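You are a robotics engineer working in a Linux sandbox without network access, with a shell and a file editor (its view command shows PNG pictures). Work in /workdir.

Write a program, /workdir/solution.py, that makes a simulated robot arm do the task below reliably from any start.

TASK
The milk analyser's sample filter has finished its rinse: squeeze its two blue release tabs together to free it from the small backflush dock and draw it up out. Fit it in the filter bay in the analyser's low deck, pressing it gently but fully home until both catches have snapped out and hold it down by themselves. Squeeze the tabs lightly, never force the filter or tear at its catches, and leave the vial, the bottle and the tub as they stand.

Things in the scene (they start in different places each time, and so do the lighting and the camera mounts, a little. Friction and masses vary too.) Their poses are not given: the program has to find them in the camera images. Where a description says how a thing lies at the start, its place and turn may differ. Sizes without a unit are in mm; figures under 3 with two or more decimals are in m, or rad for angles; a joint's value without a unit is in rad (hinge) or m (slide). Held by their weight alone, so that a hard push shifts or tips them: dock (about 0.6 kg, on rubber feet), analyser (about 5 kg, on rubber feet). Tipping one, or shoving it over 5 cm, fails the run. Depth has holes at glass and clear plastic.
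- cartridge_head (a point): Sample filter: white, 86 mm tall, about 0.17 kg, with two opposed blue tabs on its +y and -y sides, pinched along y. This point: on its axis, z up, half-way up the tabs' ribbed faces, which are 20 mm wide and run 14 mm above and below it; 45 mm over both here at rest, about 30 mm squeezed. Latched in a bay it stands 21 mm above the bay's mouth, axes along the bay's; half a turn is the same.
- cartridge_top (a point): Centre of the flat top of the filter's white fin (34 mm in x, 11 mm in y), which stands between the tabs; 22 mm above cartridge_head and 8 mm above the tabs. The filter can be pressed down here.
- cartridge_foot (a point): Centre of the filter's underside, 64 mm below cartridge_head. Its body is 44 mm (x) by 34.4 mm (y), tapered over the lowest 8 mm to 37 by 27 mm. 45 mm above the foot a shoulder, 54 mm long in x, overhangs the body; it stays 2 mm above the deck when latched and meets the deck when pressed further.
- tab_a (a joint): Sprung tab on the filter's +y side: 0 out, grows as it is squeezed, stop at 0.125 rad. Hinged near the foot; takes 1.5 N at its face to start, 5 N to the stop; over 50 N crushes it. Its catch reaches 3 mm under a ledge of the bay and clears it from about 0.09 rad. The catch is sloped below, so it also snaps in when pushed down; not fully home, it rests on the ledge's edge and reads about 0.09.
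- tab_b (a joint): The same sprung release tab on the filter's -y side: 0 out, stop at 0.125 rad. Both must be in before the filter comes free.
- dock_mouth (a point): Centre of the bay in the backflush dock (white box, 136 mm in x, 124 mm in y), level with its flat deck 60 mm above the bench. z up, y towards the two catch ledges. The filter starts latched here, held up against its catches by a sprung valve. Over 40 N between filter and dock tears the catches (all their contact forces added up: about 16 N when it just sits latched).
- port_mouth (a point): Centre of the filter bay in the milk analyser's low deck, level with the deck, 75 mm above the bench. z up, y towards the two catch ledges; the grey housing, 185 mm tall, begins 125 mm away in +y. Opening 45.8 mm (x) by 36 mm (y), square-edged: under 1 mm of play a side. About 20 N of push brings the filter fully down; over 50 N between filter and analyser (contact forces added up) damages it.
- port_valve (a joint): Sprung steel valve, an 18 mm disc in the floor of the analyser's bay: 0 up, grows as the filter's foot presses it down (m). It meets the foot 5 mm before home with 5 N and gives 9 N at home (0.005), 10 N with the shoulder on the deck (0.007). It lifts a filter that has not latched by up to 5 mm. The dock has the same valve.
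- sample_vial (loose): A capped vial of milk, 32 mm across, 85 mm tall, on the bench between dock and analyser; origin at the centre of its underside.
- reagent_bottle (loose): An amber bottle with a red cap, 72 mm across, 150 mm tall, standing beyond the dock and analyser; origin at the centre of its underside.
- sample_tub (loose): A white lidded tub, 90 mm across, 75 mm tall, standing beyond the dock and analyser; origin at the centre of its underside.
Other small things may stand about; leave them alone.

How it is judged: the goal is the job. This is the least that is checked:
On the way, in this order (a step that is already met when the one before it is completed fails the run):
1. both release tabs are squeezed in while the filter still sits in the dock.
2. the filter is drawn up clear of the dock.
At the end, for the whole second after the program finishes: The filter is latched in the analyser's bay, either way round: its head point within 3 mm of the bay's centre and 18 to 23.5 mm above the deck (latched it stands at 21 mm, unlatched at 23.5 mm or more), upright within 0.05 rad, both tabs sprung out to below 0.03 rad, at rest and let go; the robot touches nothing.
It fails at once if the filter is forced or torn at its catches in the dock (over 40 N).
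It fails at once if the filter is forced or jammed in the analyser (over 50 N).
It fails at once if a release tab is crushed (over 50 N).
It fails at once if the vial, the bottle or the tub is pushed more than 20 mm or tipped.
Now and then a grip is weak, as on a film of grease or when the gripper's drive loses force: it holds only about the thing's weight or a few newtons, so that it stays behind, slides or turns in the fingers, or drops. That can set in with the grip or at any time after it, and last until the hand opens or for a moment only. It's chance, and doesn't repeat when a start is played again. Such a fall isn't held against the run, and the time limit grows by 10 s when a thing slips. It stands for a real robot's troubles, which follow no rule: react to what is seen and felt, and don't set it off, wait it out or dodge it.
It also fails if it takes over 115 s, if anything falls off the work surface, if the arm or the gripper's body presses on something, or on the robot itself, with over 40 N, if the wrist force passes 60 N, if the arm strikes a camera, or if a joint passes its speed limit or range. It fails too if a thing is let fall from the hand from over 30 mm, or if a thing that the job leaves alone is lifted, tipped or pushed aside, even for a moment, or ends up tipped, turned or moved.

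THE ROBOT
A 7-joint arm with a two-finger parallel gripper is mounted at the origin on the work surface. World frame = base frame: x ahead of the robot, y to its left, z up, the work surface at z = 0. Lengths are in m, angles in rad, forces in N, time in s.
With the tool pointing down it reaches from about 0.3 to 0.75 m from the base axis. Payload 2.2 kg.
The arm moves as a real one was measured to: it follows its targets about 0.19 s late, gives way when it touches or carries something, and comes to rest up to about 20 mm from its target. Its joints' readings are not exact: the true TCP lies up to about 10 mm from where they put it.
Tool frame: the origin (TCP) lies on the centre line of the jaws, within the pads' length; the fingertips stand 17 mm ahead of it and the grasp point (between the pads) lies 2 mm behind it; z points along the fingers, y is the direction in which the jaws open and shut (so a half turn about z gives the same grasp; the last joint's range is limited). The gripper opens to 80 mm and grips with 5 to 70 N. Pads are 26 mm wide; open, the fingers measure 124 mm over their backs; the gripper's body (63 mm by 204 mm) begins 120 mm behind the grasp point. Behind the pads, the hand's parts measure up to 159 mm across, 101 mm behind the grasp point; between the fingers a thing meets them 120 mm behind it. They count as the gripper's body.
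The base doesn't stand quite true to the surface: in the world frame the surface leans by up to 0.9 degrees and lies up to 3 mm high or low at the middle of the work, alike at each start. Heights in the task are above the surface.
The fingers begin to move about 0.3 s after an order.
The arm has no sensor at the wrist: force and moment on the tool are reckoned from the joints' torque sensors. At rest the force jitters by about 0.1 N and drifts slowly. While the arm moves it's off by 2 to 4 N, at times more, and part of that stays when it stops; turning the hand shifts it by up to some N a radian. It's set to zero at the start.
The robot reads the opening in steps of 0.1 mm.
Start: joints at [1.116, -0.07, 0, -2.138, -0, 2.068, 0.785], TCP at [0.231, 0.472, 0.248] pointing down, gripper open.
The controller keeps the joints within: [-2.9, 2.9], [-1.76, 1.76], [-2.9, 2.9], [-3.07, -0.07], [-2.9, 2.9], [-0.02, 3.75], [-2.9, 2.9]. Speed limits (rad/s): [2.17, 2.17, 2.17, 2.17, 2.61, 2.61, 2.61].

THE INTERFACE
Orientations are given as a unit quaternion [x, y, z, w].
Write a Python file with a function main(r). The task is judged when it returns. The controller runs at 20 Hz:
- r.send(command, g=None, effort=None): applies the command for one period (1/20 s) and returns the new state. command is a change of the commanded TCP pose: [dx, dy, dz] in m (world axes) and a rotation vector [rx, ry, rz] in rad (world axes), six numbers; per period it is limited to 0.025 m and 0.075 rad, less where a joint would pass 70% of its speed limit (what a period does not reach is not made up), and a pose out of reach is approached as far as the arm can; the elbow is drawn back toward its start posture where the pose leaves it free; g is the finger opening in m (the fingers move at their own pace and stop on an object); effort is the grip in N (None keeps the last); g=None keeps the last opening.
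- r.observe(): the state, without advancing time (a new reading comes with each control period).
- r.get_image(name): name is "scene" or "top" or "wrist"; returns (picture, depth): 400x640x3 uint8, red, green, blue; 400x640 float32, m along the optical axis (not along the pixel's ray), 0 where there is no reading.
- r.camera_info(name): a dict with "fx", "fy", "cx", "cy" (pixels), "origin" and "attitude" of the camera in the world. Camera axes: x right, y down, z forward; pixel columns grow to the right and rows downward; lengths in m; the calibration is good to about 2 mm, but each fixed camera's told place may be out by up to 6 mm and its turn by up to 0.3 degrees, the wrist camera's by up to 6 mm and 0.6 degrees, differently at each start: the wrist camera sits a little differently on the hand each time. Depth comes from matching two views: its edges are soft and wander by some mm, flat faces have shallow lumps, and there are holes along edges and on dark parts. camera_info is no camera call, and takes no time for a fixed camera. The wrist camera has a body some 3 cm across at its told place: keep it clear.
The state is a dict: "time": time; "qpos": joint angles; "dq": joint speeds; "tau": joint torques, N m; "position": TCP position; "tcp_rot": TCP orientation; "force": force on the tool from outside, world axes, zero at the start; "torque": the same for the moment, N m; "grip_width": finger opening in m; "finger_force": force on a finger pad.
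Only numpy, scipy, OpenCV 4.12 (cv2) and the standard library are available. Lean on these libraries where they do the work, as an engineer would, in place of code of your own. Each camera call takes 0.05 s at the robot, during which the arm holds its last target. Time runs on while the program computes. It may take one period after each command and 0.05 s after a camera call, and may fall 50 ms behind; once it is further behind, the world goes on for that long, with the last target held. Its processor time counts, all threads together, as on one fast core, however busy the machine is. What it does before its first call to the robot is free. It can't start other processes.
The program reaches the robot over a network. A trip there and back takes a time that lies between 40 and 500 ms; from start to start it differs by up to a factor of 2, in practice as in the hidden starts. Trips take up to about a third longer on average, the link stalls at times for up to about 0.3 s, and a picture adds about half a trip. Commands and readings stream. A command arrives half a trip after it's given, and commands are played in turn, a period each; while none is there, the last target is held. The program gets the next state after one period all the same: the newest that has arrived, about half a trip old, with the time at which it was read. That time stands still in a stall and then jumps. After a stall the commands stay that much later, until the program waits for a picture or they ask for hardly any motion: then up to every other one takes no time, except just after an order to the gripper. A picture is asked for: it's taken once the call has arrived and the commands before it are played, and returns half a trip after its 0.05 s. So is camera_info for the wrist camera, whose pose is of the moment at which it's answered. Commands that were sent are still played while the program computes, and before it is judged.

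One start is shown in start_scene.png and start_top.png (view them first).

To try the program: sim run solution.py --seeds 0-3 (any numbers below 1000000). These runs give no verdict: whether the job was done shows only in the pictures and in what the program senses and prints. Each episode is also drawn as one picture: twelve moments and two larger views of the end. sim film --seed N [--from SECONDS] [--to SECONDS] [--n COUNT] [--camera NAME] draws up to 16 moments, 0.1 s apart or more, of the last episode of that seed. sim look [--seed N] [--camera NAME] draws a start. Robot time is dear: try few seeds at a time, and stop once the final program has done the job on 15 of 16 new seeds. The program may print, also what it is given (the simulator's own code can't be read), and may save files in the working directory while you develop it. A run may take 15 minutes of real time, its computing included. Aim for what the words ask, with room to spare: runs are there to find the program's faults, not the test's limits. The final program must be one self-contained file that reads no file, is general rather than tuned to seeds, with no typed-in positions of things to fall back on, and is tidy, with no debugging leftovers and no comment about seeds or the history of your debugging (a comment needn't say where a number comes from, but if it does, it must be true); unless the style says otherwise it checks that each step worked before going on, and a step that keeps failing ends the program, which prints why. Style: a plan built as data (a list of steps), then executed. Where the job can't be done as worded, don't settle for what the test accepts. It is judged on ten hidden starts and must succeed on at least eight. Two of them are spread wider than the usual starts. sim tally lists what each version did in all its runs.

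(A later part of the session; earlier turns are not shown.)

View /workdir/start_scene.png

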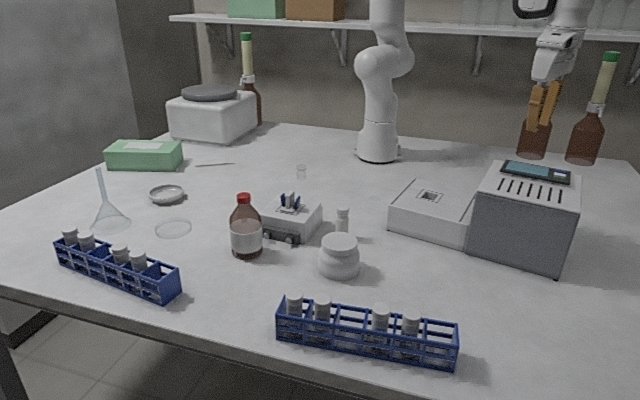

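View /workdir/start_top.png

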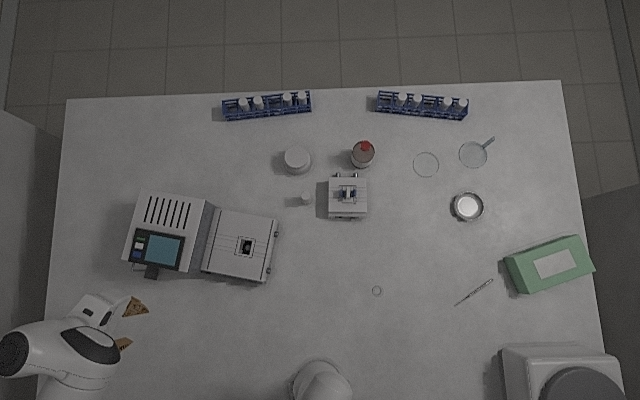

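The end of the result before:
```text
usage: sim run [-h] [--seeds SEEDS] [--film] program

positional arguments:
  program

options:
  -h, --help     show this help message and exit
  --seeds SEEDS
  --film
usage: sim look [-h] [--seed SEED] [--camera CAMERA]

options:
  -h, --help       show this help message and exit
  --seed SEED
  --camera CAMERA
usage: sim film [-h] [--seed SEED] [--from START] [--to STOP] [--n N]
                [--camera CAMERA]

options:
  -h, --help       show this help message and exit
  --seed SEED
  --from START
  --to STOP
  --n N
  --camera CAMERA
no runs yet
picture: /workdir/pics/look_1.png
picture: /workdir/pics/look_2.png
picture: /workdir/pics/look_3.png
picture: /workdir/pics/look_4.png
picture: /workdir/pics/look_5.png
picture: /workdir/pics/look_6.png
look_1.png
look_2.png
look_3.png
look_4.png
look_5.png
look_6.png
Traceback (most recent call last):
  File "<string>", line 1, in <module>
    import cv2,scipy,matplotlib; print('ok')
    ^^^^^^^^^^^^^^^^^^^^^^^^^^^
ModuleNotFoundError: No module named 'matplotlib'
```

```bash
cd /workdir; python3 -c "
import cv2,numpy as np
ims=[cv2.imread(f'pics/look_{i}.png') for i in range(1,7)]
print(ims[0].shape)
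cv2.imwrite('pics/m.png',np.vstack([np.hstack(ims[i:i+2]) for i in (0,2,4)]))"
```

View /workdir/pics/m.png

```text
(400, 640, 3)
```

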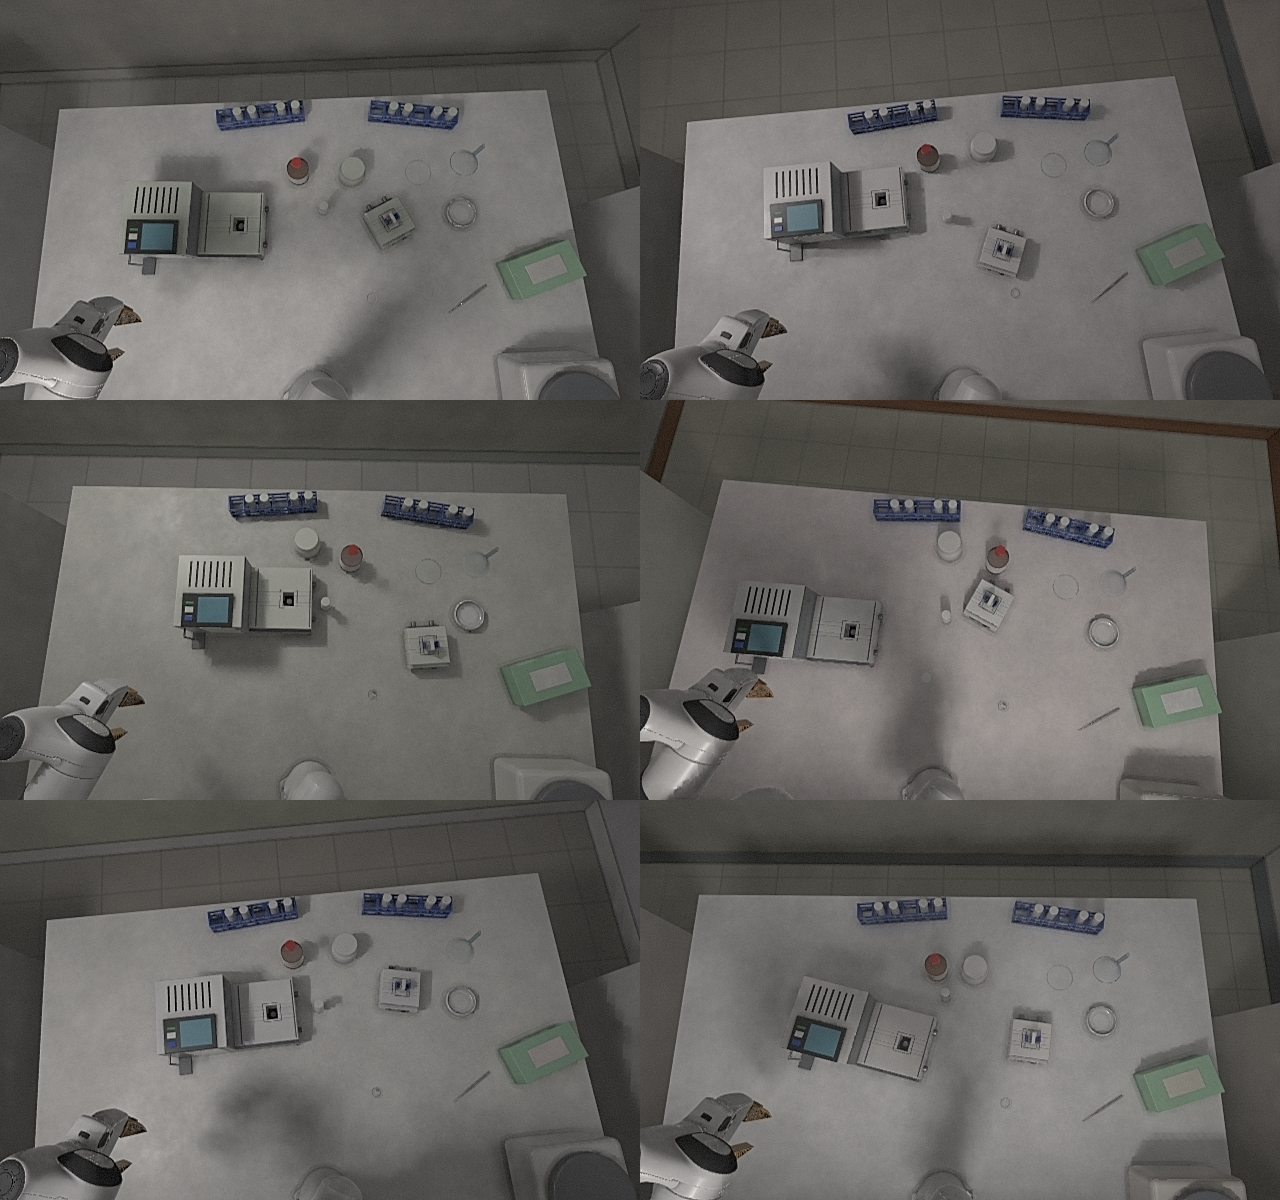

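```bash
cd /workdir; mkdir -p data; cat > e0.py <<'E'
import numpy as np, pickle, time, os
def main(r):
    out={'s':r.observe()}
    for n in ('top','scene','wrist'):
        out[n]=(r.get_image(n), r.camera_info(n)); print(n,out[n][1], r.observe()['time'])
    print(out['s'])
    k=len([f for f in os.listdir('/workdir/data') if f.startswith('e0')])
    pickle.dump(out,open(f'/workdir/data/e0_{os.getpid()}_{k}.pkl','wb'))
E
sim run e0.py --seeds 0-3; ls data pics
```

```text
seed 0: ran (3.07 s)
  peaks (forces smoothed over 0.04 s; joint_speed as a share of its limit): {'wrist_N': 0.03, 'joint_speed': 0.0}
  printed:
    top {'fx': 364.5537977789676, 'fy': 364.5537977789676, 'cx': 317.39897127841704, 'cy': 201.82767279396927, 'origin': array([ 0.33672782, -0.04972266,  1.19935744]), 'attitude': array([-0.69334748,  0.71214394, -0.07462446,  0.08094112])} 0.3417
    scene {'fx': 423.970456490998, 'fy': 423.970456490998, 'cx': 321.03839861223355, 'cy': 198.65616137108617, 'origin': array([1.44791224, 0.25038305, 0.59500382]), 'attitude': array([ 0.50453499,  0.70060821, -0.40486515, -0.30112586])} 0.8667
    wrist {'fx': 347.93743090105835, 'fy': 347.93743090105835, 'cx': 317.10554667309117, 'cy': 199.41148249799525, 'origin': array([0.24554459, 0.55652905, 0.41602063]), 'attitude': array([ 0.96398241, -0.22340069, -0.03217996,  0.14069293])} 1.6417
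    {'time': 0.0, 'qpos': array([ 1.11599658e+00, -7.00582832e-02,  6.34350119e-06, -2.14153325e+00,
           -4.10554825e-08,  2.06795648e+00,  7.85006556e-01]), 'dq': array([-0.00209214, -0.00075127, -0.00145382,  0.00056433,  0.00116921,
            0.00380545,  0.00038072]), 'tau': array([ 1.58643791e-01, -2.83580128e+01,  9.88067191e-02,  2.30301166e+01,
            5.59784249e-01,  2.47301069e+00,  2.40718977e-02]), 'position': array([0.23000806, 0.47038253, 0.24643775]), 'tcp_rot': array([ 0.84831544,  0.52948827, -0.00149226,  0.00093171]), 'force': array([0., 0., 0.]), 'torque': array([-0.00347359, -0.00224685, -0.00522483]), 'finger_force': 0.0, 'grip_width': 0.08055100000000001}
seed 1: ran (2.8 s)
  peaks (forces smoothed over 0.04 s; joint_speed as a share of its limit): {'wrist_N': 0.03, 'joint_speed': 0.0}
  printed:
    top {'fx': 364.5537977789676, 'fy': 364.5537977789676, 'cx': 317.39897127841704, 'cy': 201.82767279396927, 'origin': array([ 0.31810358, -0.03966994,  1.22096749]), 'attitude': array([-0.68750387,  0.71724025, -0.07542635,  0.08494543])} 0.2917
    scene {'fx': 423.970456490998, 'fy': 423.970456490998, 'cx': 321.03839861223355, 'cy': 198.65616137108617, 'origin': array([1.45150492, 0.22705556, 0.55800555]), 'attitude': array([ 0.51181951,  0.68762998, -0.40854836, -0.3135188 ])} 0.6917
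    wrist {'fx': 347.93743090105835, 'fy': 347.93743090105835, 'cx': 317.10554667309117, 'cy': 199.41148249799525, 'origin': array([0.24555286, 0.55652411, 0.41602414]), 'attitude': array([ 0.96398235, -0.22340097, -0.03217998,  0.14069289])} 1.375
    {'time': 0.0, 'qpos': array([ 1.11600065e+00, -7.00545590e-02,  6.76299265e-07, -2.14153730e+00,
            1.10689210e-06,  2.06796723e+00,  7.84998524e-01]), 'dq': array([-1.76658499e-03,  7.55267226e-05,  2.79367425e-03,  2.49030146e-03,
            1.44866388e-03,  2.11556403e-03,  1.01853964e-03]), 'tau': array([ 1.59416092e-01, -2.83522661e+01,  1.01569342e-01,  2.30369573e+01,
            5.64903291e-01,  2.47521780e+00,  2.39819207e-02]), 'position': array([0.23000908, 0.47038337, 0.24643486]), 'tcp_rot': array([ 0.84831388,  0.52949077, -0.00149137,  0.00093032]), 'force': array([0., 0., 0.]), 'torque': array([ 0.00515592, -0.0117965 ,  0.00349011]), 'finger_force': 0.0, 'grip_width': 0.08055100000000001}
seed 2: ran (2.93 s)
  peaks (forces smoothed over 0.04 s; joint_speed as a share of its limit): {'wrist_N': 0.03, 'joint_speed': 0.0}
  printed:
    top {'fx': 364.5537977789676, 'fy': 364.5537977789676, 'cx': 317.39897127841704, 'cy': 201.82767279396927, 'origin': array([ 0.32929608, -0.02326058,  1.22811816]), 'attitude': array([-0.663705  ,  0.73961997, -0.08038338,  0.07743696])} 0.2833
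    scene {'fx': 423.970456490998, 'fy': 423.970456490998, 'cx': 321.03839861223355, 'cy': 198.65616137108617, 'origin': array([1.46678094, 0.25806645, 0.58012156]), 'attitude': array([ 0.50736737,  0.69478331, -0.41717098, -0.29295541])} 0.7167
    wrist {'fx': 347.93743090105835, 'fy': 347.93743090105835, 'cx': 317.10554667309117, 'cy': 199.41148249799525, 'origin': array([0.24556528, 0.55651827, 0.41602926]), 'attitude': array([ 0.96398231, -0.22340108, -0.03218007,  0.14069292])} 1.4417
    {'time': 0.0, 'qpos': array([ 1.11600612e+00, -7.00544199e-02,  3.28991184e-06, -2.14153363e+00,
           -3.31432473e-06,  2.06797049e+00,  7.85001232e-01]), 'dq': array([ 0.00152197,  0.00096379,  0.00172413, -0.00105871,  0.00117383,
            0.0009796 ,  0.00033036]), 'tau': array([ 1.58540120e-01, -2.83575409e+01,  9.29805220e-02,  2.30300539e+01,
            5.61358605e-01,  2.47340071e+00,  1.78559889e-02]), 'position': array([0.23000723, 0.470387  , 0.24643677]), 'tcp_rot': array([ 0.8483119 ,  0.52949395, -0.00148741,  0.00093026]), 'force': array([0., 0., 0.]), 'torque': array([ 0.0012985 ,  0.00677436, -0.00368957]), 'finger_force': 0.0, 'grip_width': 0.08055100000000001}
seed 3: ran (2.84 s)
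  peaks (forces smoothed over 0.04 s; joint_speed as a share of its limit): {'wrist_N': 0.03, 'joint_speed': 0.0}
  printed:
    top {'fx': 364.5537977789676, 'fy': 364.5537977789676, 'cx': 317.39897127841704, 'cy': 201.82767279396927, 'origin': array([ 0.34339117, -0.03924718,  1.22680713]), 'attitude': array([ 0.71135645, -0.69609052,  0.06228135, -0.07450515])} 0.3167
    scene {'fx': 423.970456490998, 'fy': 423.970456490998, 'cx': 321.03839861223355, 'cy': 198.65616137108617, 'origin': array([1.46658099, 0.24121904, 0.58215925]), 'attitude': array([ 0.50861037,  0.69563714, -0.41011518, -0.29868043])} 0.7333
    wrist {'fx': 347.93743090105835, 'fy': 347.93743090105835, 'cx': 317.10554667309117, 'cy': 199.41148249799525, 'origin': array([0.24554958, 0.5565235 , 0.41602261]), 'attitude': array([ 0.96398234, -0.22340095, -0.03218004,  0.14069299])} 1.4167
    {'time': 0.0, 'qpos': array([ 1.11600217e+00, -7.00551511e-02, -7.68895538e-07, -2.14153409e+00,
            6.57621194e-06,  2.06796509e+00,  7.85002513e-01]), 'dq': array([ 3.59870993e-04,  1.40317862e-03, -4.93898581e-05, -5.40355382e-04,
            9.52376733e-05, -9.28920832e-04,  4.00297596e-05]), 'tau': array([ 1.64374466e-01, -2.83550869e+01,  9.59807838e-02,  2.30248058e+01,
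            5.61209203e-01,  2.47673621e+00,  2.51812708e-02]), 'position': array([0.23000828, 0.47038457, 0.24643647]), 'tcp_rot': array([ 0.8483156 ,  0.52948801, -0.00149197,  0.00092781]), 'force': array([0., 0., 0.]), 'torque': array([-0.00343149, -0.00477039, -0.00729475]), 'finger_force': 0.0, 'grip_width': 0.08055100000000001}
4 run
data:
e0_1223_3.pkl
e0_1226_1.pkl
e0_1227_0.pkl
e0_1229_2.pkl

pics:
look_1.png
look_2.png
look_3.png
look_4.png
look_5.png
look_6.png
m.png
```

```bash
cd /workdir; cat > u.py <<'E'
import numpy as np,cv2,pickle,glob
from scipy.spatial.transform import Rotation as R
np.set_printoptions(precision=4,suppress=True,linewidth=160)
def cloud(d,c):
    v,u=np.mgrid[:400,:640]
    P=np.stack([(u-c['cx'])/c['fx']*d,(v-c['cy'])/c['fy']*d,d],-1)
    return P@R.from_quat(c['attitude']).as_matrix().T+c['origin']
def hm(P,d,lo,hi):
    z=cv2.applyColorMap(np.clip((P[...,2]-lo)/(hi-lo)*255,0,255).astype('u1'),cv2.COLORMAP_TURBO); z[d==0]=0
    return z
E
python3 -c "
from u import *
rows=[]
for f in sorted(glob.glob('data/e0*'))[:2]:
    o=pickle.load(open(f,'rb'))
    for n in ('top','wrist'):
        (im,d),c=o[n]; P=cloud(d,c)
        rows.append(np.hstack([im[...,::-1],hm(P,d,-.02,.12 if n=='top' else .2)]))
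    s=o['s'];Rt=R.from_quat(s['tcp_rot'])
    print(Rt.as_matrix(),Rt.inv().apply(c['origin']-s['position']),(Rt.inv()*R.from_quat(c['attitude'])).as_matrix())
cv2.imwrite('pics/m.png',np.vstack(rows))
"
```

View /workdir/pics/m.png

```text
[[ 0.4393  0.8983 -0.0015]
 [ 0.8983 -0.4393 -0.0032]
 [-0.0035  0.     -1.    ]] [ 0.0836 -0.0239 -0.1699] [[-0.0005 -0.9593 -0.2823]
 [ 1.     -0.0007  0.0006]
 [-0.0008 -0.2823  0.9593]]
[[ 0.4393  0.8983 -0.0015]
 [ 0.8983 -0.4393 -0.0032]
 [-0.0035 -0.     -1.    ]] [ 0.0836 -0.0239 -0.1699] [[-0.0005 -0.9593 -0.2823]
 [ 1.     -0.0007  0.0006]
 [-0.0008 -0.2823  0.9593]]
```

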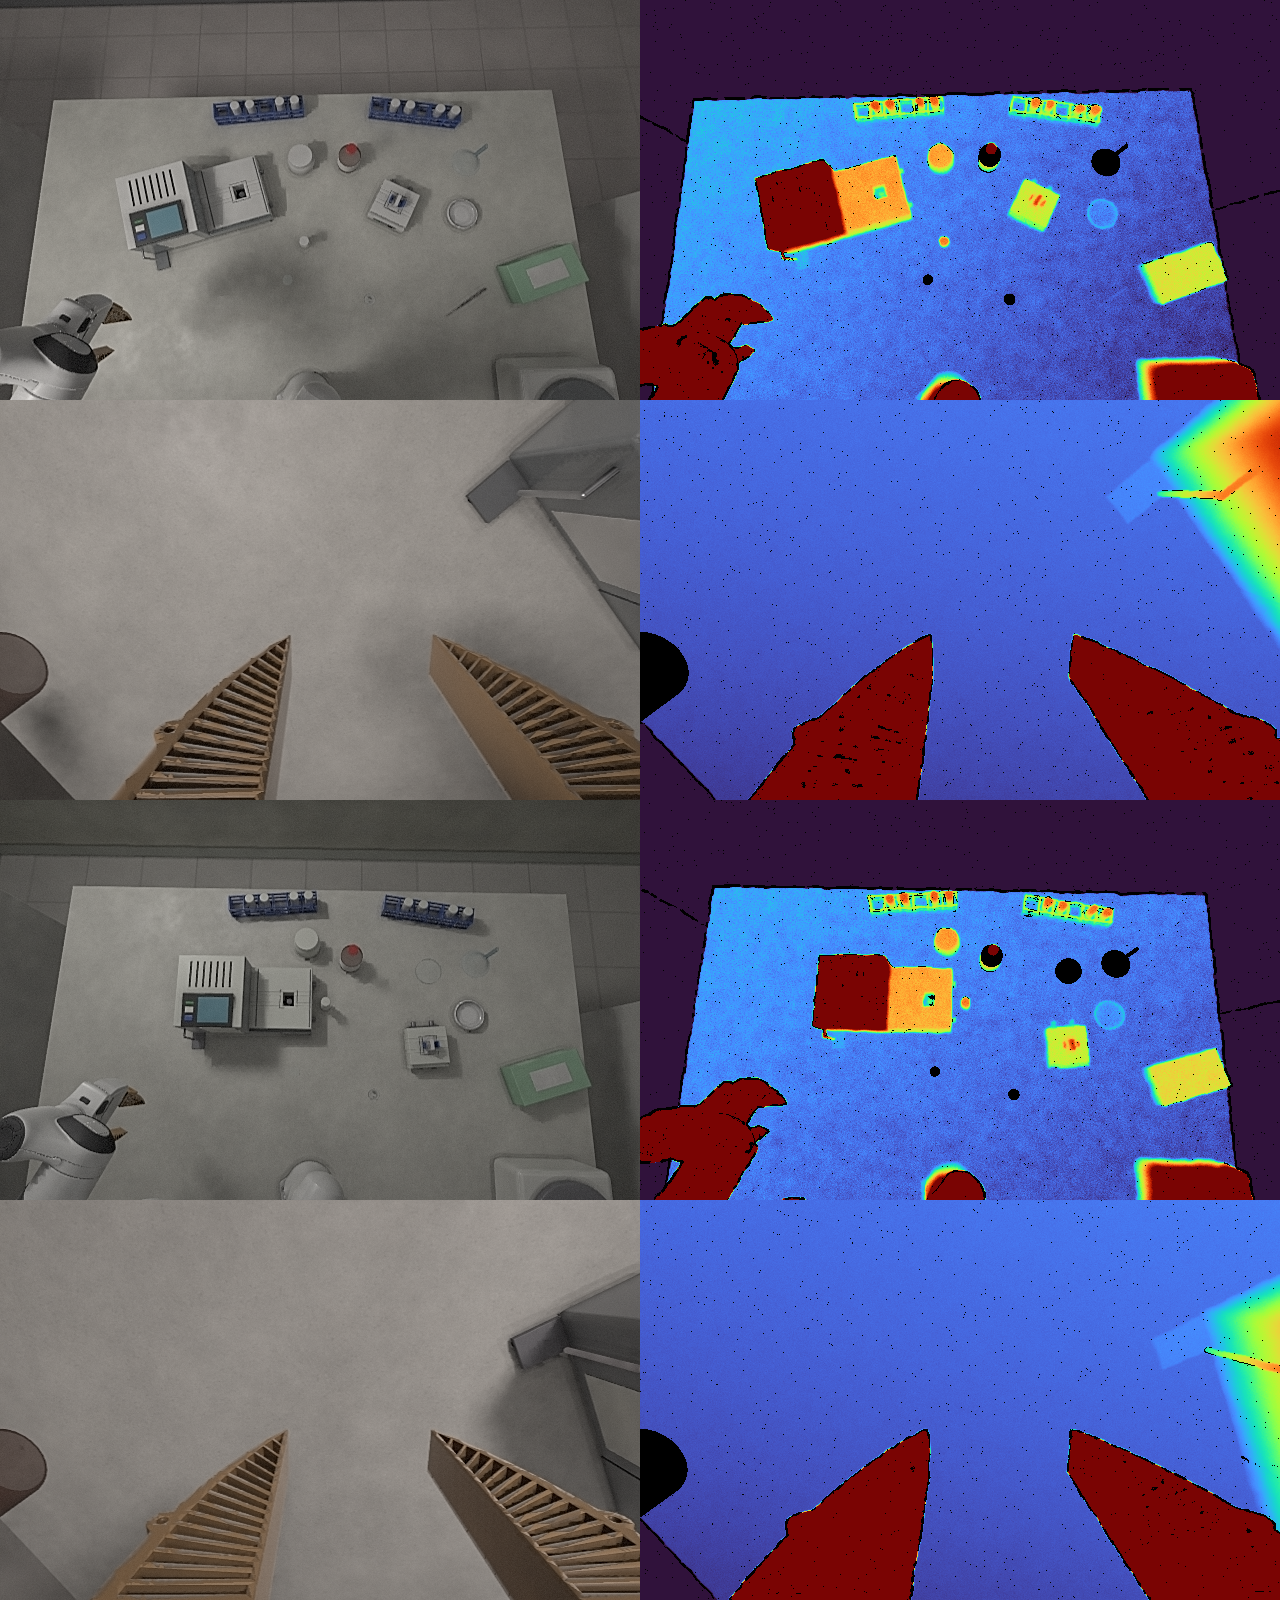

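```bash
cd /workdir; cat > coarse.py <<'E'
from u import *
from scipy import ndimage as ndi
def fit_plane(p,tol,it=6):
    A=np.c_[p[:,:2],np.ones(len(p))]; k=np.ones(len(p),bool)
    for t in np.geomspace(8*tol,tol,it):
        w=np.linalg.lstsq(A[k],p[k,2],rcond=None)[0]; k=abs(A@w-p[:,2])<t
    return w
def survey(im,d,c):
    P=cloud(d,c); ok=d>0
    near=ok&(abs(P[...,2])<.03)&(P[...,0]>.2)&(P[...,0]<.8)&(abs(P[...,1])<.5)
    w=fit_plane(P[near][::7],.004)
    H=P[...,2]-P[...,:2]@w[:2]-w[2]
    print('plane',w)
    for lo,hi in ((.052,.068),(.067,.083)):
        m=(ok&(H>lo)&(H<hi)).astype('u1')
        m=cv2.morphologyEx(m,cv2.MORPH_CLOSE,np.ones((3,3)));m=cv2.morphologyEx(m,cv2.MORPH_OPEN,np.ones((5,5)))
        L,n=ndi.label(m)
        for i in range(1,n+1):
            k=(L==i)&ok&(H>lo)&(H<hi)
            if k.sum()<500: continue
            rect=cv2.minAreaRect((P[k][:,:2]*1000).astype('f4'))
            f=ndi.binary_fill_holes(L==i)&(L!=i)&ok
            print(lo,k.sum(),np.round(np.hstack(rect),1),np.median(H[k]).round(4),f.sum(),P[f].mean(0) if f.any() else '',H[f].mean() if f.any() else '')
if __name__=='__main__':
  for f in sorted(glob.glob('data/e0*')):
    o=pickle.load(open(f,'rb')); (im,d),c=o['top']; print(f); survey(im,d,c)
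E
python3 coarse.py
```

```text
data/e0_1223_3.pkl
plane [ 0.0102  0.0109 -0.0048]
0.052 1129 [ 584.4 -290.5  123.1  119.    62.2] 0.0602 162 [ 0.5859 -0.2934  0.0795] 0.08152732159777566
0.067 3631 [627.4 232.1 201.8 202.6  14.3] 0.0748 173 [0.6379 0.212  0.0423] 0.03828056671906986
0.067 2535 [ 354.5 -736.   119.1  219.5   17. ] 0.0706 0  
data/e0_1226_1.pkl
plane [ 0.0102  0.006  -0.004 ]
0.052 1206 [ 440.1 -370.8  119.5  125.2    3.6] 0.0598 164 [ 0.4407 -0.3725  0.0831] 0.08489202004540396
0.067 3496 [583.3 106.3 202.9 197.8   1.4] 0.0748 148 [0.5827 0.0838 0.0396] 0.0371947106673249
0.067 2332 [ 350.3 -740.6  116.3  217.3   16.5] 0.0702 0  
data/e0_1227_0.pkl
plane [ 0.008   0.0127 -0.0092]
0.052 1127 [ 518.4 -263.1  120.8  125.7   24.9] 0.0607 156 [ 0.5194 -0.263   0.0755] 0.0839104356574444
0.067 3635 [529.9 251.3 202.6 201.6  86.7] 0.0757 171 [0.5291 0.2332 0.0361] 0.03817304324390071
0.067 2222 [ 345.  -731.6  117.2  220.4   16.7] 0.0701 0  
data/e0_1229_2.pkl
plane [ 0.0133  0.0102 -0.0039]
0.052 1159 [ 423.2 -169.1  118.9  119.6   67.2] 0.0603 158 [ 0.4252 -0.1718  0.0815] 0.081456972686839
0.067 3538 [633.  230.  205.1 200.1   0.1] 0.0747 143 [0.6328 0.2091 0.0463] 0.039606168071127885
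0.067 2236 [ 353.2 -737.   118.4  219.1   16.5] 0.0705 0
```

```bash
cd /workdir; cat > e1.py <<'E'
import numpy as np, pickle, os, cv2
from scipy import ndimage as ndi
from scipy.spatial.transform import Rotation as R
def cloud(d,c):
    v,u=np.mgrid[:400,:640]
    P=np.stack([(u-c['cx'])/c['fx']*d,(v-c['cy'])/c['fy']*d,d],-1)
    return P@R.from_quat(c['attitude']).as_matrix().T+c['origin']
def fit_plane(p,tol,it=6):
    A=np.c_[p[:,:2],np.ones(len(p))]; k=np.ones(len(p),bool)
    for t in np.geomspace(8*tol,tol,it):
        w=np.linalg.lstsq(A[k],p[k,2],rcond=None)[0]; k=abs(A@w-p[:,2])<t
    return w
def survey(im,d,c):
    P=cloud(d,c); ok=d>0
    near=ok&(abs(P[...,2])<.03)&(P[...,0]>.2)&(P[...,0]<.8)&(abs(P[...,1])<.5)
    w=fit_plane(P[near][::7],.004)
    H=P[...,2]-P[...,:2]@w[:2]-w[2]; out=[]
    for lo,hi in ((.052,.068),(.067,.083)):
        m=(ok&(H>lo)&(H<hi)).astype('u1')
        m=cv2.morphologyEx(m,cv2.MORPH_CLOSE,np.ones((3,3)));m=cv2.morphologyEx(m,cv2.MORPH_OPEN,np.ones((5,5)))
        L,n=ndi.label(m)
        for i in range(1,n+1):
            k=(L==i)&ok&(H>lo)&(H<hi)
            if k.sum()<500: continue
            rect=cv2.minAreaRect((P[k][:,:2]*1000).astype('f4'))
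            f=ndi.binary_fill_holes(L==i)&(L!=i)&ok
            if f.sum()>50: out.append((P[f].mean(0)[:2],np.radians((rect[2]+45)%90-45)))
    return out
def down(y): return R.from_euler('z',y)*R.from_euler('x',np.pi)
def main(r):
    s=r.observe(); log=[]; pics=[]
    (im,d),c=r.get_image('top'),r.camera_info('top')
    dock,port=survey(im,d,c); print(dock,port)
    st=dict(p=np.array([.231,.472,.248]),R=down(1.116),s=s)
    def send(p,Rn,g=None):
        s=r.send(np.r_[p-st['p'],(Rn*st['R'].inv()).as_rotvec()],g,15); st.update(p=p.copy(),R=Rn,s=s); log.append((p.copy(),Rn.as_quat(),s)); return s
    def move(p,Rn,T,g=None):
        p0,R0=st['p'],st['R']; rv=(Rn*R0.inv()).as_rotvec(); n=int(T*20)
        for i in range(1,n+1):
            a=i/n; a=a*a*(3-2*a); send(p0+a*(np.array(p)-p0),R.from_rotvec(a*rv)*R0,g)
    def wait(T,g=None):
        for i in range(int(T*20)): send(st['p'],st['R'],g)
    def snap(n):
        a=r.get_image('wrist'); s=r.observe(); pics.append((n,a,r.camera_info('wrist'),s))
        print(n,round(s['time'],2),np.round((s['position']-st['p'])*1e3,1),np.round((R.from_quat(s['tcp_rot'])*st['R'].inv()).as_rotvec(),4),s['force'].round(1),s['grip_width'])
    snap('start')
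    move([.25,.45,.3],st['R'],.6)
    move([*port[0],.28],down(port[1]),2.2); move([*port[0],.2],down(port[1]),.8);wait(1);snap('port200')
    move([*port[0],.165],down(port[1]),.8);wait(1);snap('port165')
    move([*port[0],.13],down(port[1]),.8);wait(1,.03);snap('port130')
    wait(1.2,0);snap('closed')
    move([*port[0],.22],down(port[1]),.8,.08)
    move([*dock[0],.22],down(dock[1]),2);wait(1);snap('dock220')
    move([*dock[0],.17],down(dock[1]),.8);wait(1);snap('dock170')
    move([*dock[0],.14],down(dock[1]),.8);wait(1);snap('dock140')
    for ax in range(3):
        for k in (1,1,1,1,1,1,-1,-1,-1,-1,-1,-1):
            p=st['p'].copy();p[ax]+=k*.0015; move(p,st['R'],.05);wait(.35)
    pickle.dump(dict(log=log,pics=pics,top=(im,d,c)),open(f'/workdir/data/e1_{int(dock[0][0]*1000)}.pkl','wb'))
E
sim run e1.py --seeds 0-1; ls data
```

```text
seed 0: ran (40.16 s, 0.05 s of it while the program computed)
  peaks (forces smoothed over 0.04 s; joint_speed as a share of its limit): {'wrist_N': 1.04, 'joint_speed': 0.26}
  printed:
    (array([ 0.58593935, -0.29344054]), np.float64(-0.4851307452326493)) (array([0.63787498, 0.21196041]), np.float64(0.2504315681728485))
    start 0.9 [-1.  -1.6 -1.6] [-0.0032  0.0015  0.    ] [-0.  -0.3  0. ] 0.08055100000000001
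    port200 6.33 [-4.3 -1.1 -6.2] [-0.0017  0.0226  0.0076] [ 3.2 -1.8 -0.7] 0.08055100000000001
    port165 8.97 [-5.5 -1.4 -2.2] [-0.0009  0.0213  0.0074] [ 2.6 -1.9  0.9] 0.08055100000000001
    port130 11.7 [-5.5 -1.5 -1.7] [-0.0016  0.0209  0.0071] [ 2.4 -1.9  0.5] 0.029975
    closed 13.74 [-5.5 -1.6 -1.8] [-0.0017  0.021   0.0071] [ 2.9 -2.   0.5] 0.000436
    dock220 18.38 [-1.6  1.9 -5.1] [-0.0009 -0.0092  0.0019] [ 2.6 -6.6 -0.5] 0.08000600000000001
    dock170 21.01 [-3.9  3.2 -3.3] [0.015  0.0158 0.0078] [ 3.4 -4.6  0.3] 0.08000600000000001
    dock140 23.77 [-4.2  3.2 -1.2] [0.0143 0.0153 0.0076] [ 3.2 -5.2 -0.1] 0.08000600000000001
seed 1: ran (38.95 s, 0.11 s of it while the program computed)
  peaks (forces smoothed over 0.04 s; joint_speed as a share of its limit): {'wrist_N': 1.21, 'joint_speed': 0.41}
  printed:
    (array([ 0.51944449, -0.26297704]), np.float64(0.43535829511939955)) (array([0.52910823, 0.23322617]), np.float64(-0.05845944856249287))
    start 0.69 [-1.  -1.6 -1.6] [-0.0032  0.0015 -0.    ] [-0.1  0.1 -0. ] 0.08055100000000001
    port200 6.06 [-3.7 -5.2 -4.1] [-0.0206  0.0172  0.0129] [-3.9  0.4  1.6] 0.08055100000000001
    port165 8.52 [-4.4 -4.6 -1.8] [-0.0157  0.0175  0.0125] [-2.7  0.2  1.8] 0.08055100000000001
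    port130 11.11 [-4.6 -4.1 -1.6] [-0.0133  0.0184  0.0115] [-1.5  0.4  0.9] 0.029975
    closed 13.07 [-4.8 -3.7 -1.7] [-0.0111  0.0193  0.0105] [-2.1 -0.1  1.6] 0.000436
    dock220 17.67 [-2.5  0.7 -4.6] [-0.0092 -0.0049 -0.0058] [-2.4  0.1 -0. ] 0.08000600000000001
    dock170 20.18 [-3.9  2.  -2.5] [ 0.006   0.0189 -0.0051] [-2.  -1.2  0. ] 0.08000600000000001
    dock140 22.68 [-3.5  3.1 -1.2] [ 0.0114  0.0152 -0.005 ] [-2.1  0.   1.1] 0.08000600000000001
seed 0 drawn, picture: /workdir/pics/film_6_0.png
seed 1 drawn, picture: /workdir/pics/film_6_1.png
2 run
e0_1223_3.pkl
e0_1226_1.pkl
e0_1227_0.pkl
e0_1229_2.pkl
e1_519.pkl
e1_585.pkl
```

```bash
cd /workdir; python3 -c "
from u import *
o=pickle.load(open('data/e1_585.pkl','rb'))
p={n:(a,c,s) for n,a,c,s in o['pics']}
rows=[]
for n in ('port165','closed','dock170','dock140'):
    (im,d),c,s=p[n];P=cloud(d,c)
    rows.append(np.hstack([im[...,::-1],hm(P,d,.03,.14)]))
cv2.imwrite('pics/m.png',np.vstack(rows))
for f in ('585','519'):
  o=pickle.load(open(f'data/e1_{f}.pkl','rb'))
  L=o['log'][-36*8:]
  for p,q,s in L[7::8]: print(round(s['time'],2),((p-L[0][0])*1e3).round(1),((s['position']-L[0][0])*1e3).round(1),(R.from_quat(s['tcp_rot'])*R.from_quat(q).inv()).as_rotvec().round(3),s['force'].round(1))
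"
```

View /workdir/pics/m.png

```text
24.49 [0. 0. 0.] [-5.7  3.3 -1.2] [0.014 0.015 0.008] [ 3.5 -5.3 -0.3]
24.9 [1.5 0.  0. ] [-5.3  4.  -1.3] [0.014 0.015 0.008] [ 2.3 -4.9 -0. ]
25.29 [3. 0. 0.] [-5.   4.5 -1.3] [0.014 0.015 0.008] [ 2.5 -5.2 -0.5]
25.68 [4.5 0.  0. ] [-4.7  5.2 -1.4] [0.014 0.015 0.008] [ 2.8 -5.6  0.1]
26.1 [6. 0. 0.] [-4.4  5.8 -1.4] [0.014 0.015 0.008] [ 2.9 -5.7  1. ]
26.5 [7.5 0.  0. ] [-3.   5.8 -1.3] [0.014 0.014 0.008] [ 1.7 -6.2  0.1]
26.86 [6. 0. 0.] [-1.2  5.6 -1.4] [0.013 0.013 0.008] [ 2.1 -6.6 -0.6]
27.29 [4.5 0.  0. ] [-1.6  4.8 -1.5] [0.013 0.013 0.007] [ 3.3 -5.1 -1. ]
27.71 [3. 0. 0.] [-1.9  4.2 -1.5] [0.013 0.013 0.007] [ 3.  -4.6 -0.6]
28.09 [1.5 0.  0. ] [-2.2  3.6 -1.5] [0.013 0.013 0.006] [ 2.4 -4.5 -0.5]
28.42 [0. 0. 0.] [-2.5  3.  -1.5] [0.012 0.013 0.006] [ 2.8 -4.4 -0.4]
28.91 [-1.5  0.   0. ] [-2.8  2.4 -1.5] [0.012 0.013 0.005] [ 3.4 -3.4 -0.5]
29.26 [-1.5  1.5  0. ] [-3.8  2.3 -2.3] [0.013 0.015 0.004] [ 3.5 -4.8 -0.7]
29.67 [-1.5  3.   0. ] [-3.6  3.7 -2.8] [0.014 0.015 0.006] [ 3.  -5.1 -1.1]
30.1 [-1.5  4.5  0. ] [-3.5  4.9 -3.3] [0.015 0.016 0.007] [ 2.8 -5.  -0.1]
30.44 [-1.5  6.   0. ] [-3.2  6.1 -3.8] [0.015 0.016 0.007] [ 3.8 -5.2 -0.3]
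30.89 [-1.5  7.5  0. ] [-2.9  7.3 -4.2] [0.016 0.016 0.007] [ 3.3 -5.5  1.1]
31.26 [-1.5  9.   0. ] [-2.6  8.4 -4.7] [0.016 0.016 0.007] [ 3.9 -5.8  0.2]
31.69 [-1.5  7.5  0. ] [-2.3  9.6 -5.2] [0.017 0.016 0.007] [ 3.  -5.8  0.2]
32.1 [-1.5  6.   0. ] [-2.3  9.5 -5.2] [0.017 0.016 0.007] [ 3.2 -5.9  0.4]
32.47 [-1.5  4.5  0. ] [-2.5  9.  -5.2] [0.016 0.016 0.006] [ 2.9 -5.1 -0.1]
32.9 [-1.5  3.   0. ] [-3.2  7.6 -5.2] [0.016 0.016 0.004] [ 2.6 -5.4  1. ]
33.3 [-1.5  1.5  0. ] [-3.7  6.5 -5.2] [0.016 0.016 0.002] [ 3.4 -4.6  0.7]
33.7 [-1.5  0.   0. ] [-4.3  5.4 -5.2] [0.016 0.016 0.001] [ 3.3 -4.2 -0.6]
34.11 [-1.5  0.   1.5] [-4.8  4.3 -5.2] [ 0.016  0.016 -0.001] [ 3.1 -4.9 -0.1]
34.39 [-1.5  0.   3. ] [-4.8  4.3 -5.2] [ 0.016  0.016 -0.001] [ 3.3 -5.  -0.2]
34.86 [-1.5  0.   4.5] [-4.7  4.2 -4.8] [ 0.015  0.016 -0.001] [ 3.4 -4.9  0.2]
35.3 [-1.5  0.   6. ] [-4.3  4.  -3.3] [ 0.014  0.014 -0.001] [ 3.  -4.7 -1.3]
35.69 [-1.5  0.   7.5] [-3.9  3.8 -2. ] [ 0.013  0.012 -0.001] [ 3.1 -5.6 -1.4]
36.1 [-1.5  0.   9. ] [-3.4  3.5 -0.6] [ 0.012  0.01  -0.001] [ 2.7 -5.5  0.2]
36.5 [-1.5  0.   7.5] [-3.   3.3  0.7] [ 0.011  0.008 -0.001] [ 2.4 -4.7 -1.3]
36.83 [-1.5  0.   6. ] [-3.   3.3  0.7] [ 0.011  0.008 -0.001] [ 2.3 -4.6 -1.1]
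37.27 [-1.5  0.   4.5] [-3.   3.3  0.7] [ 0.011  0.008 -0.001] [ 2.5 -4.8 -1.1]
37.61 [-1.5  0.   3. ] [-3.   3.2  0.7] [ 0.011  0.008 -0.001] [ 2.5 -5.  -1. ]
38.07 [-1.5  0.   1.5] [-3.   3.2  0.7] [ 0.011  0.008 -0.001] [ 2.4 -4.9 -0.9]
38.48 [-1.5  0.   0. ] [-3.3  3.4  0.4] [ 0.011  0.009 -0.001] [ 3.9 -5.6 -0.6]
23.41 [0. 0. 0.] [-5.   3.2 -1.2] [ 0.012  0.015 -0.005] [-1.9  0.1  1.2]
23.81 [1.5 0.  0. ] [-4.4  4.1 -1.2] [ 0.013  0.014 -0.004] [-1.5  0.1  0.7]
24.22 [3. 0. 0.] [-4.   4.7 -1.2] [ 0.014  0.013 -0.003] [-2. -0. -0.]
24.61 [4.5 0.  0. ] [-3.5  5.4 -1.2] [ 0.015  0.012 -0.002] [-2.1  0.  -0.2]
25.02 [6. 0. 0.] [-3.   6.1 -1.2] [ 0.016  0.011 -0.001] [-1.9 -0.4  0.1]
25.42 [7.5 0.  0. ] [-1.7  6.2 -1. ] [0.015 0.01  0.001] [-2.1  0.3  0.6]
25.82 [6. 0. 0.] [-0.1  6.  -1.2] [0.015 0.009 0.002] [-1.6  0.8  0. ]
26.22 [4.5 0.  0. ] [-0.5  5.3 -1.2] [0.015 0.009 0.002] [-1.2  0.  -0.6]
26.62 [3. 0. 0.] [-0.8  4.6 -1.2] [0.015 0.009 0.001] [-1.  -0.3 -0.5]
27.02 [1.5 0.  0. ] [-1.   4.1 -1.2] [0.015 0.009 0.   ] [-1.2 -0.3 -0.2]
27.42 [0. 0. 0.] [-1.4  3.4 -1.2] [ 0.015  0.01  -0.   ] [-1.1 -0.2 -0.8]
27.82 [-1.5  0.   0. ] [-1.8  2.9 -1.3] [ 0.015  0.01  -0.001] [-1.4 -0.2 -0.3]
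28.18 [-1.5  1.5  0. ] [-2.7  2.8 -2. ] [ 0.015  0.011 -0.002] [-0.4  0.3 -0.3]
28.6 [-1.5  3.   0. ] [-2.5  4.3 -2.4] [0.016 0.012 0.001] [-0.3 -1.5  0. ]
29.0 [-1.5  4.5  0. ] [-2.3  5.5 -2.8] [0.017 0.013 0.003] [-0.7 -0.5 -0.5]
29.43 [-1.5  6.   0. ] [-2.2  7.1 -3.3] [0.018 0.013 0.005] [-1.2 -0.4 -0.3]
29.81 [-1.5  7.5  0. ] [-2.1  8.1 -3.7] [0.019 0.014 0.006] [-1.  -0.8  0.3]
30.18 [-1.5  9.   0. ] [-1.9  9.4 -4.1] [0.019 0.014 0.006] [-1.7 -0.9  0.4]
30.61 [-1.5  7.5  0. ] [-1.7 10.5 -4.5] [0.019 0.015 0.006] [-1.   0.6  0.1]
30.95 [-1.5  6.   0. ] [-1.7 10.3 -4.5] [0.019 0.014 0.006] [-0.9  0.7  0. ]
31.42 [-1.5  4.5  0. ] [-2.3  8.9 -4.4] [0.019 0.014 0.004] [-1.7 -0.1  0.3]
31.79 [-1.5  3.   0. ] [-2.7  7.9 -4.4] [0.018 0.014 0.002] [-2.6  0.4  0. ]
32.19 [-1.5  1.5  0. ] [-3.2  6.8 -4.4] [0.018 0.014 0.001] [-2.   0.8 -0.1]
32.6 [-1.5  0.   0. ] [-3.7  5.7 -4.4] [ 0.018  0.014 -0.001] [-2.3  1.   0.7]
32.99 [-1.5  0.   1.5] [-4.2  4.5 -4.4] [ 0.017  0.014 -0.003] [-1.9  0.8  0.6]
33.42 [-1.5  0.   3. ] [-4.2  4.5 -4.4] [ 0.017  0.014 -0.003] [-2.   0.6  0.5]
33.83 [-1.5  0.   4.5] [-4.2  4.5 -4.2] [ 0.017  0.014 -0.003] [-2.2  0.9  0.3]
34.19 [-1.5  0.   6. ] [-3.7  4.3 -2.8] [ 0.016  0.012 -0.003] [-1.4  0.2 -0.5]
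34.62 [-1.5  0.   7.5] [-3.2  4.  -1.4] [ 0.015  0.009 -0.003] [-2.  -0.3  0.3]
35.01 [-1.5  0.   9. ] [-2.8  3.8 -0.1] [ 0.014  0.007 -0.003] [-1.8 -0.5 -0.6]
35.39 [-1.5  0.   7.5] [-2.4  3.5  1.1] [ 0.013  0.005 -0.003] [-2.2  0.3 -0.4]
35.8 [-1.5  0.   6. ] [-2.4  3.5  1.2] [ 0.013  0.005 -0.003] [-2.4  0.4 -0.2]
36.17 [-1.5  0.   4.5] [-2.4  3.4  1.2] [ 0.013  0.005 -0.003] [-2.4  0.3 -0.1]
36.6 [-1.5  0.   3. ] [-2.4  3.4  1.2] [ 0.013  0.005 -0.003] [-2.3  0.2 -0.2]
37.02 [-1.5  0.   1.5] [-2.4  3.4  1.1] [ 0.013  0.005 -0.003] [-2.3  0.1 -0.1]
37.39 [-1.5  0.   0. ] [-2.6  3.4  1. ] [ 0.013  0.006 -0.003] [-2.   0.1 -0.4]
```

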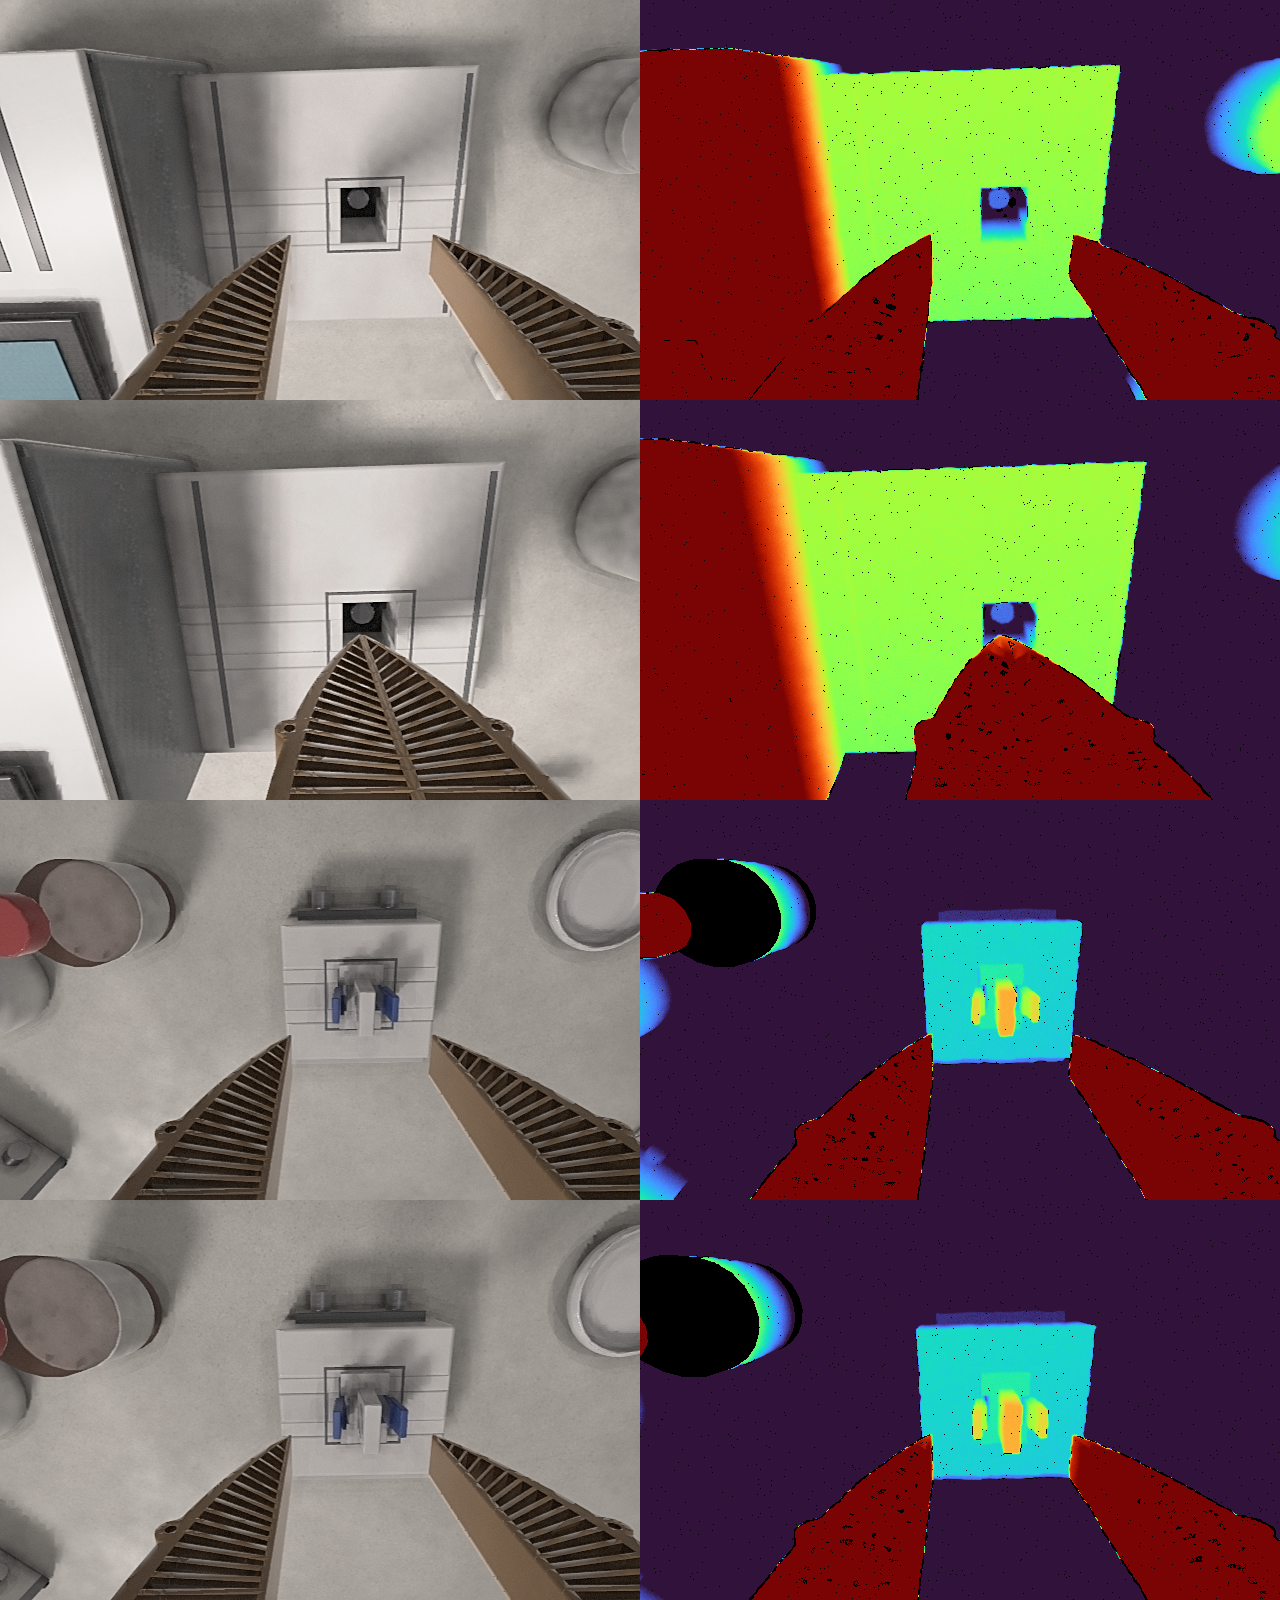

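```bash
cd /workdir; cat > a1.py <<'E'
from u import *
from coarse import fit_plane
rows=[]
for f in ('585','519'):
  o=pickle.load(open(f'data/e1_{f}.pkl','rb'))
  p={n:(a,c,s) for n,a,c,s in o['pics']}
  row=[]
  for n,h in (('port165',.075),('dock140',.06)):
    (im,d),c,s=p[n];P=cloud(d,c)
    k=(abs(P[...,2]-h)<.015)&(np.linalg.norm(P[...,:2]-s['position'][:2],axis=-1)<.07)&(d>0)
    w=fit_plane(P[k],.001);print(n,w,np.std((P[k][:,2]-P[k][:,:2]@w[:2]-w[2]).clip(-.002,.002)))
    Rt=R.from_quat(s['tcp_rot']).as_matrix(); y=np.arctan2(Rt[1,0],Rt[0,0])
    g=np.arange(-300,300)*.0002
    X,Y=np.meshgrid(-g,-g,indexing='ij')
    W=np.stack([X*np.cos(y)-Y*np.sin(y),X*np.sin(y)+Y*np.cos(y)],-1)+s['position'][:2]
    W=np.dstack([W,W@w[:2]+w[2]])
    C=(W-c['origin'])@R.from_quat(c['attitude']).as_matrix()
    row.append(cv2.remap(im[...,::-1],(C[...,0]/C[...,2]*c['fx']+c['cx']).astype('f4'),(C[...,1]/C[...,2]*c['fy']+c['cy']).astype('f4'),cv2.INTER_CUBIC))
  row.append(cv2.resize(p['closed'][0][0][210:310,312:412,::-1],None,fx=6,fy=6,interpolation=cv2.INTER_CUBIC))
  rows.append(np.hstack(row))
cv2.imwrite('pics/m.png',np.vstack(rows))
E
python3 a1.py
```

View /workdir/pics/m.png

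```text
port165 [0.0273 0.0105 0.0632] 0.0007491364235278091
dock140 [ 0.0233 -0.0005  0.0489] 0.0009789602555016724
port165 [0.0271 0.0115 0.063 ] 0.0007367090623894627
dock140 [ 0.0192 -0.0074  0.0487] 0.000997908153639184
```

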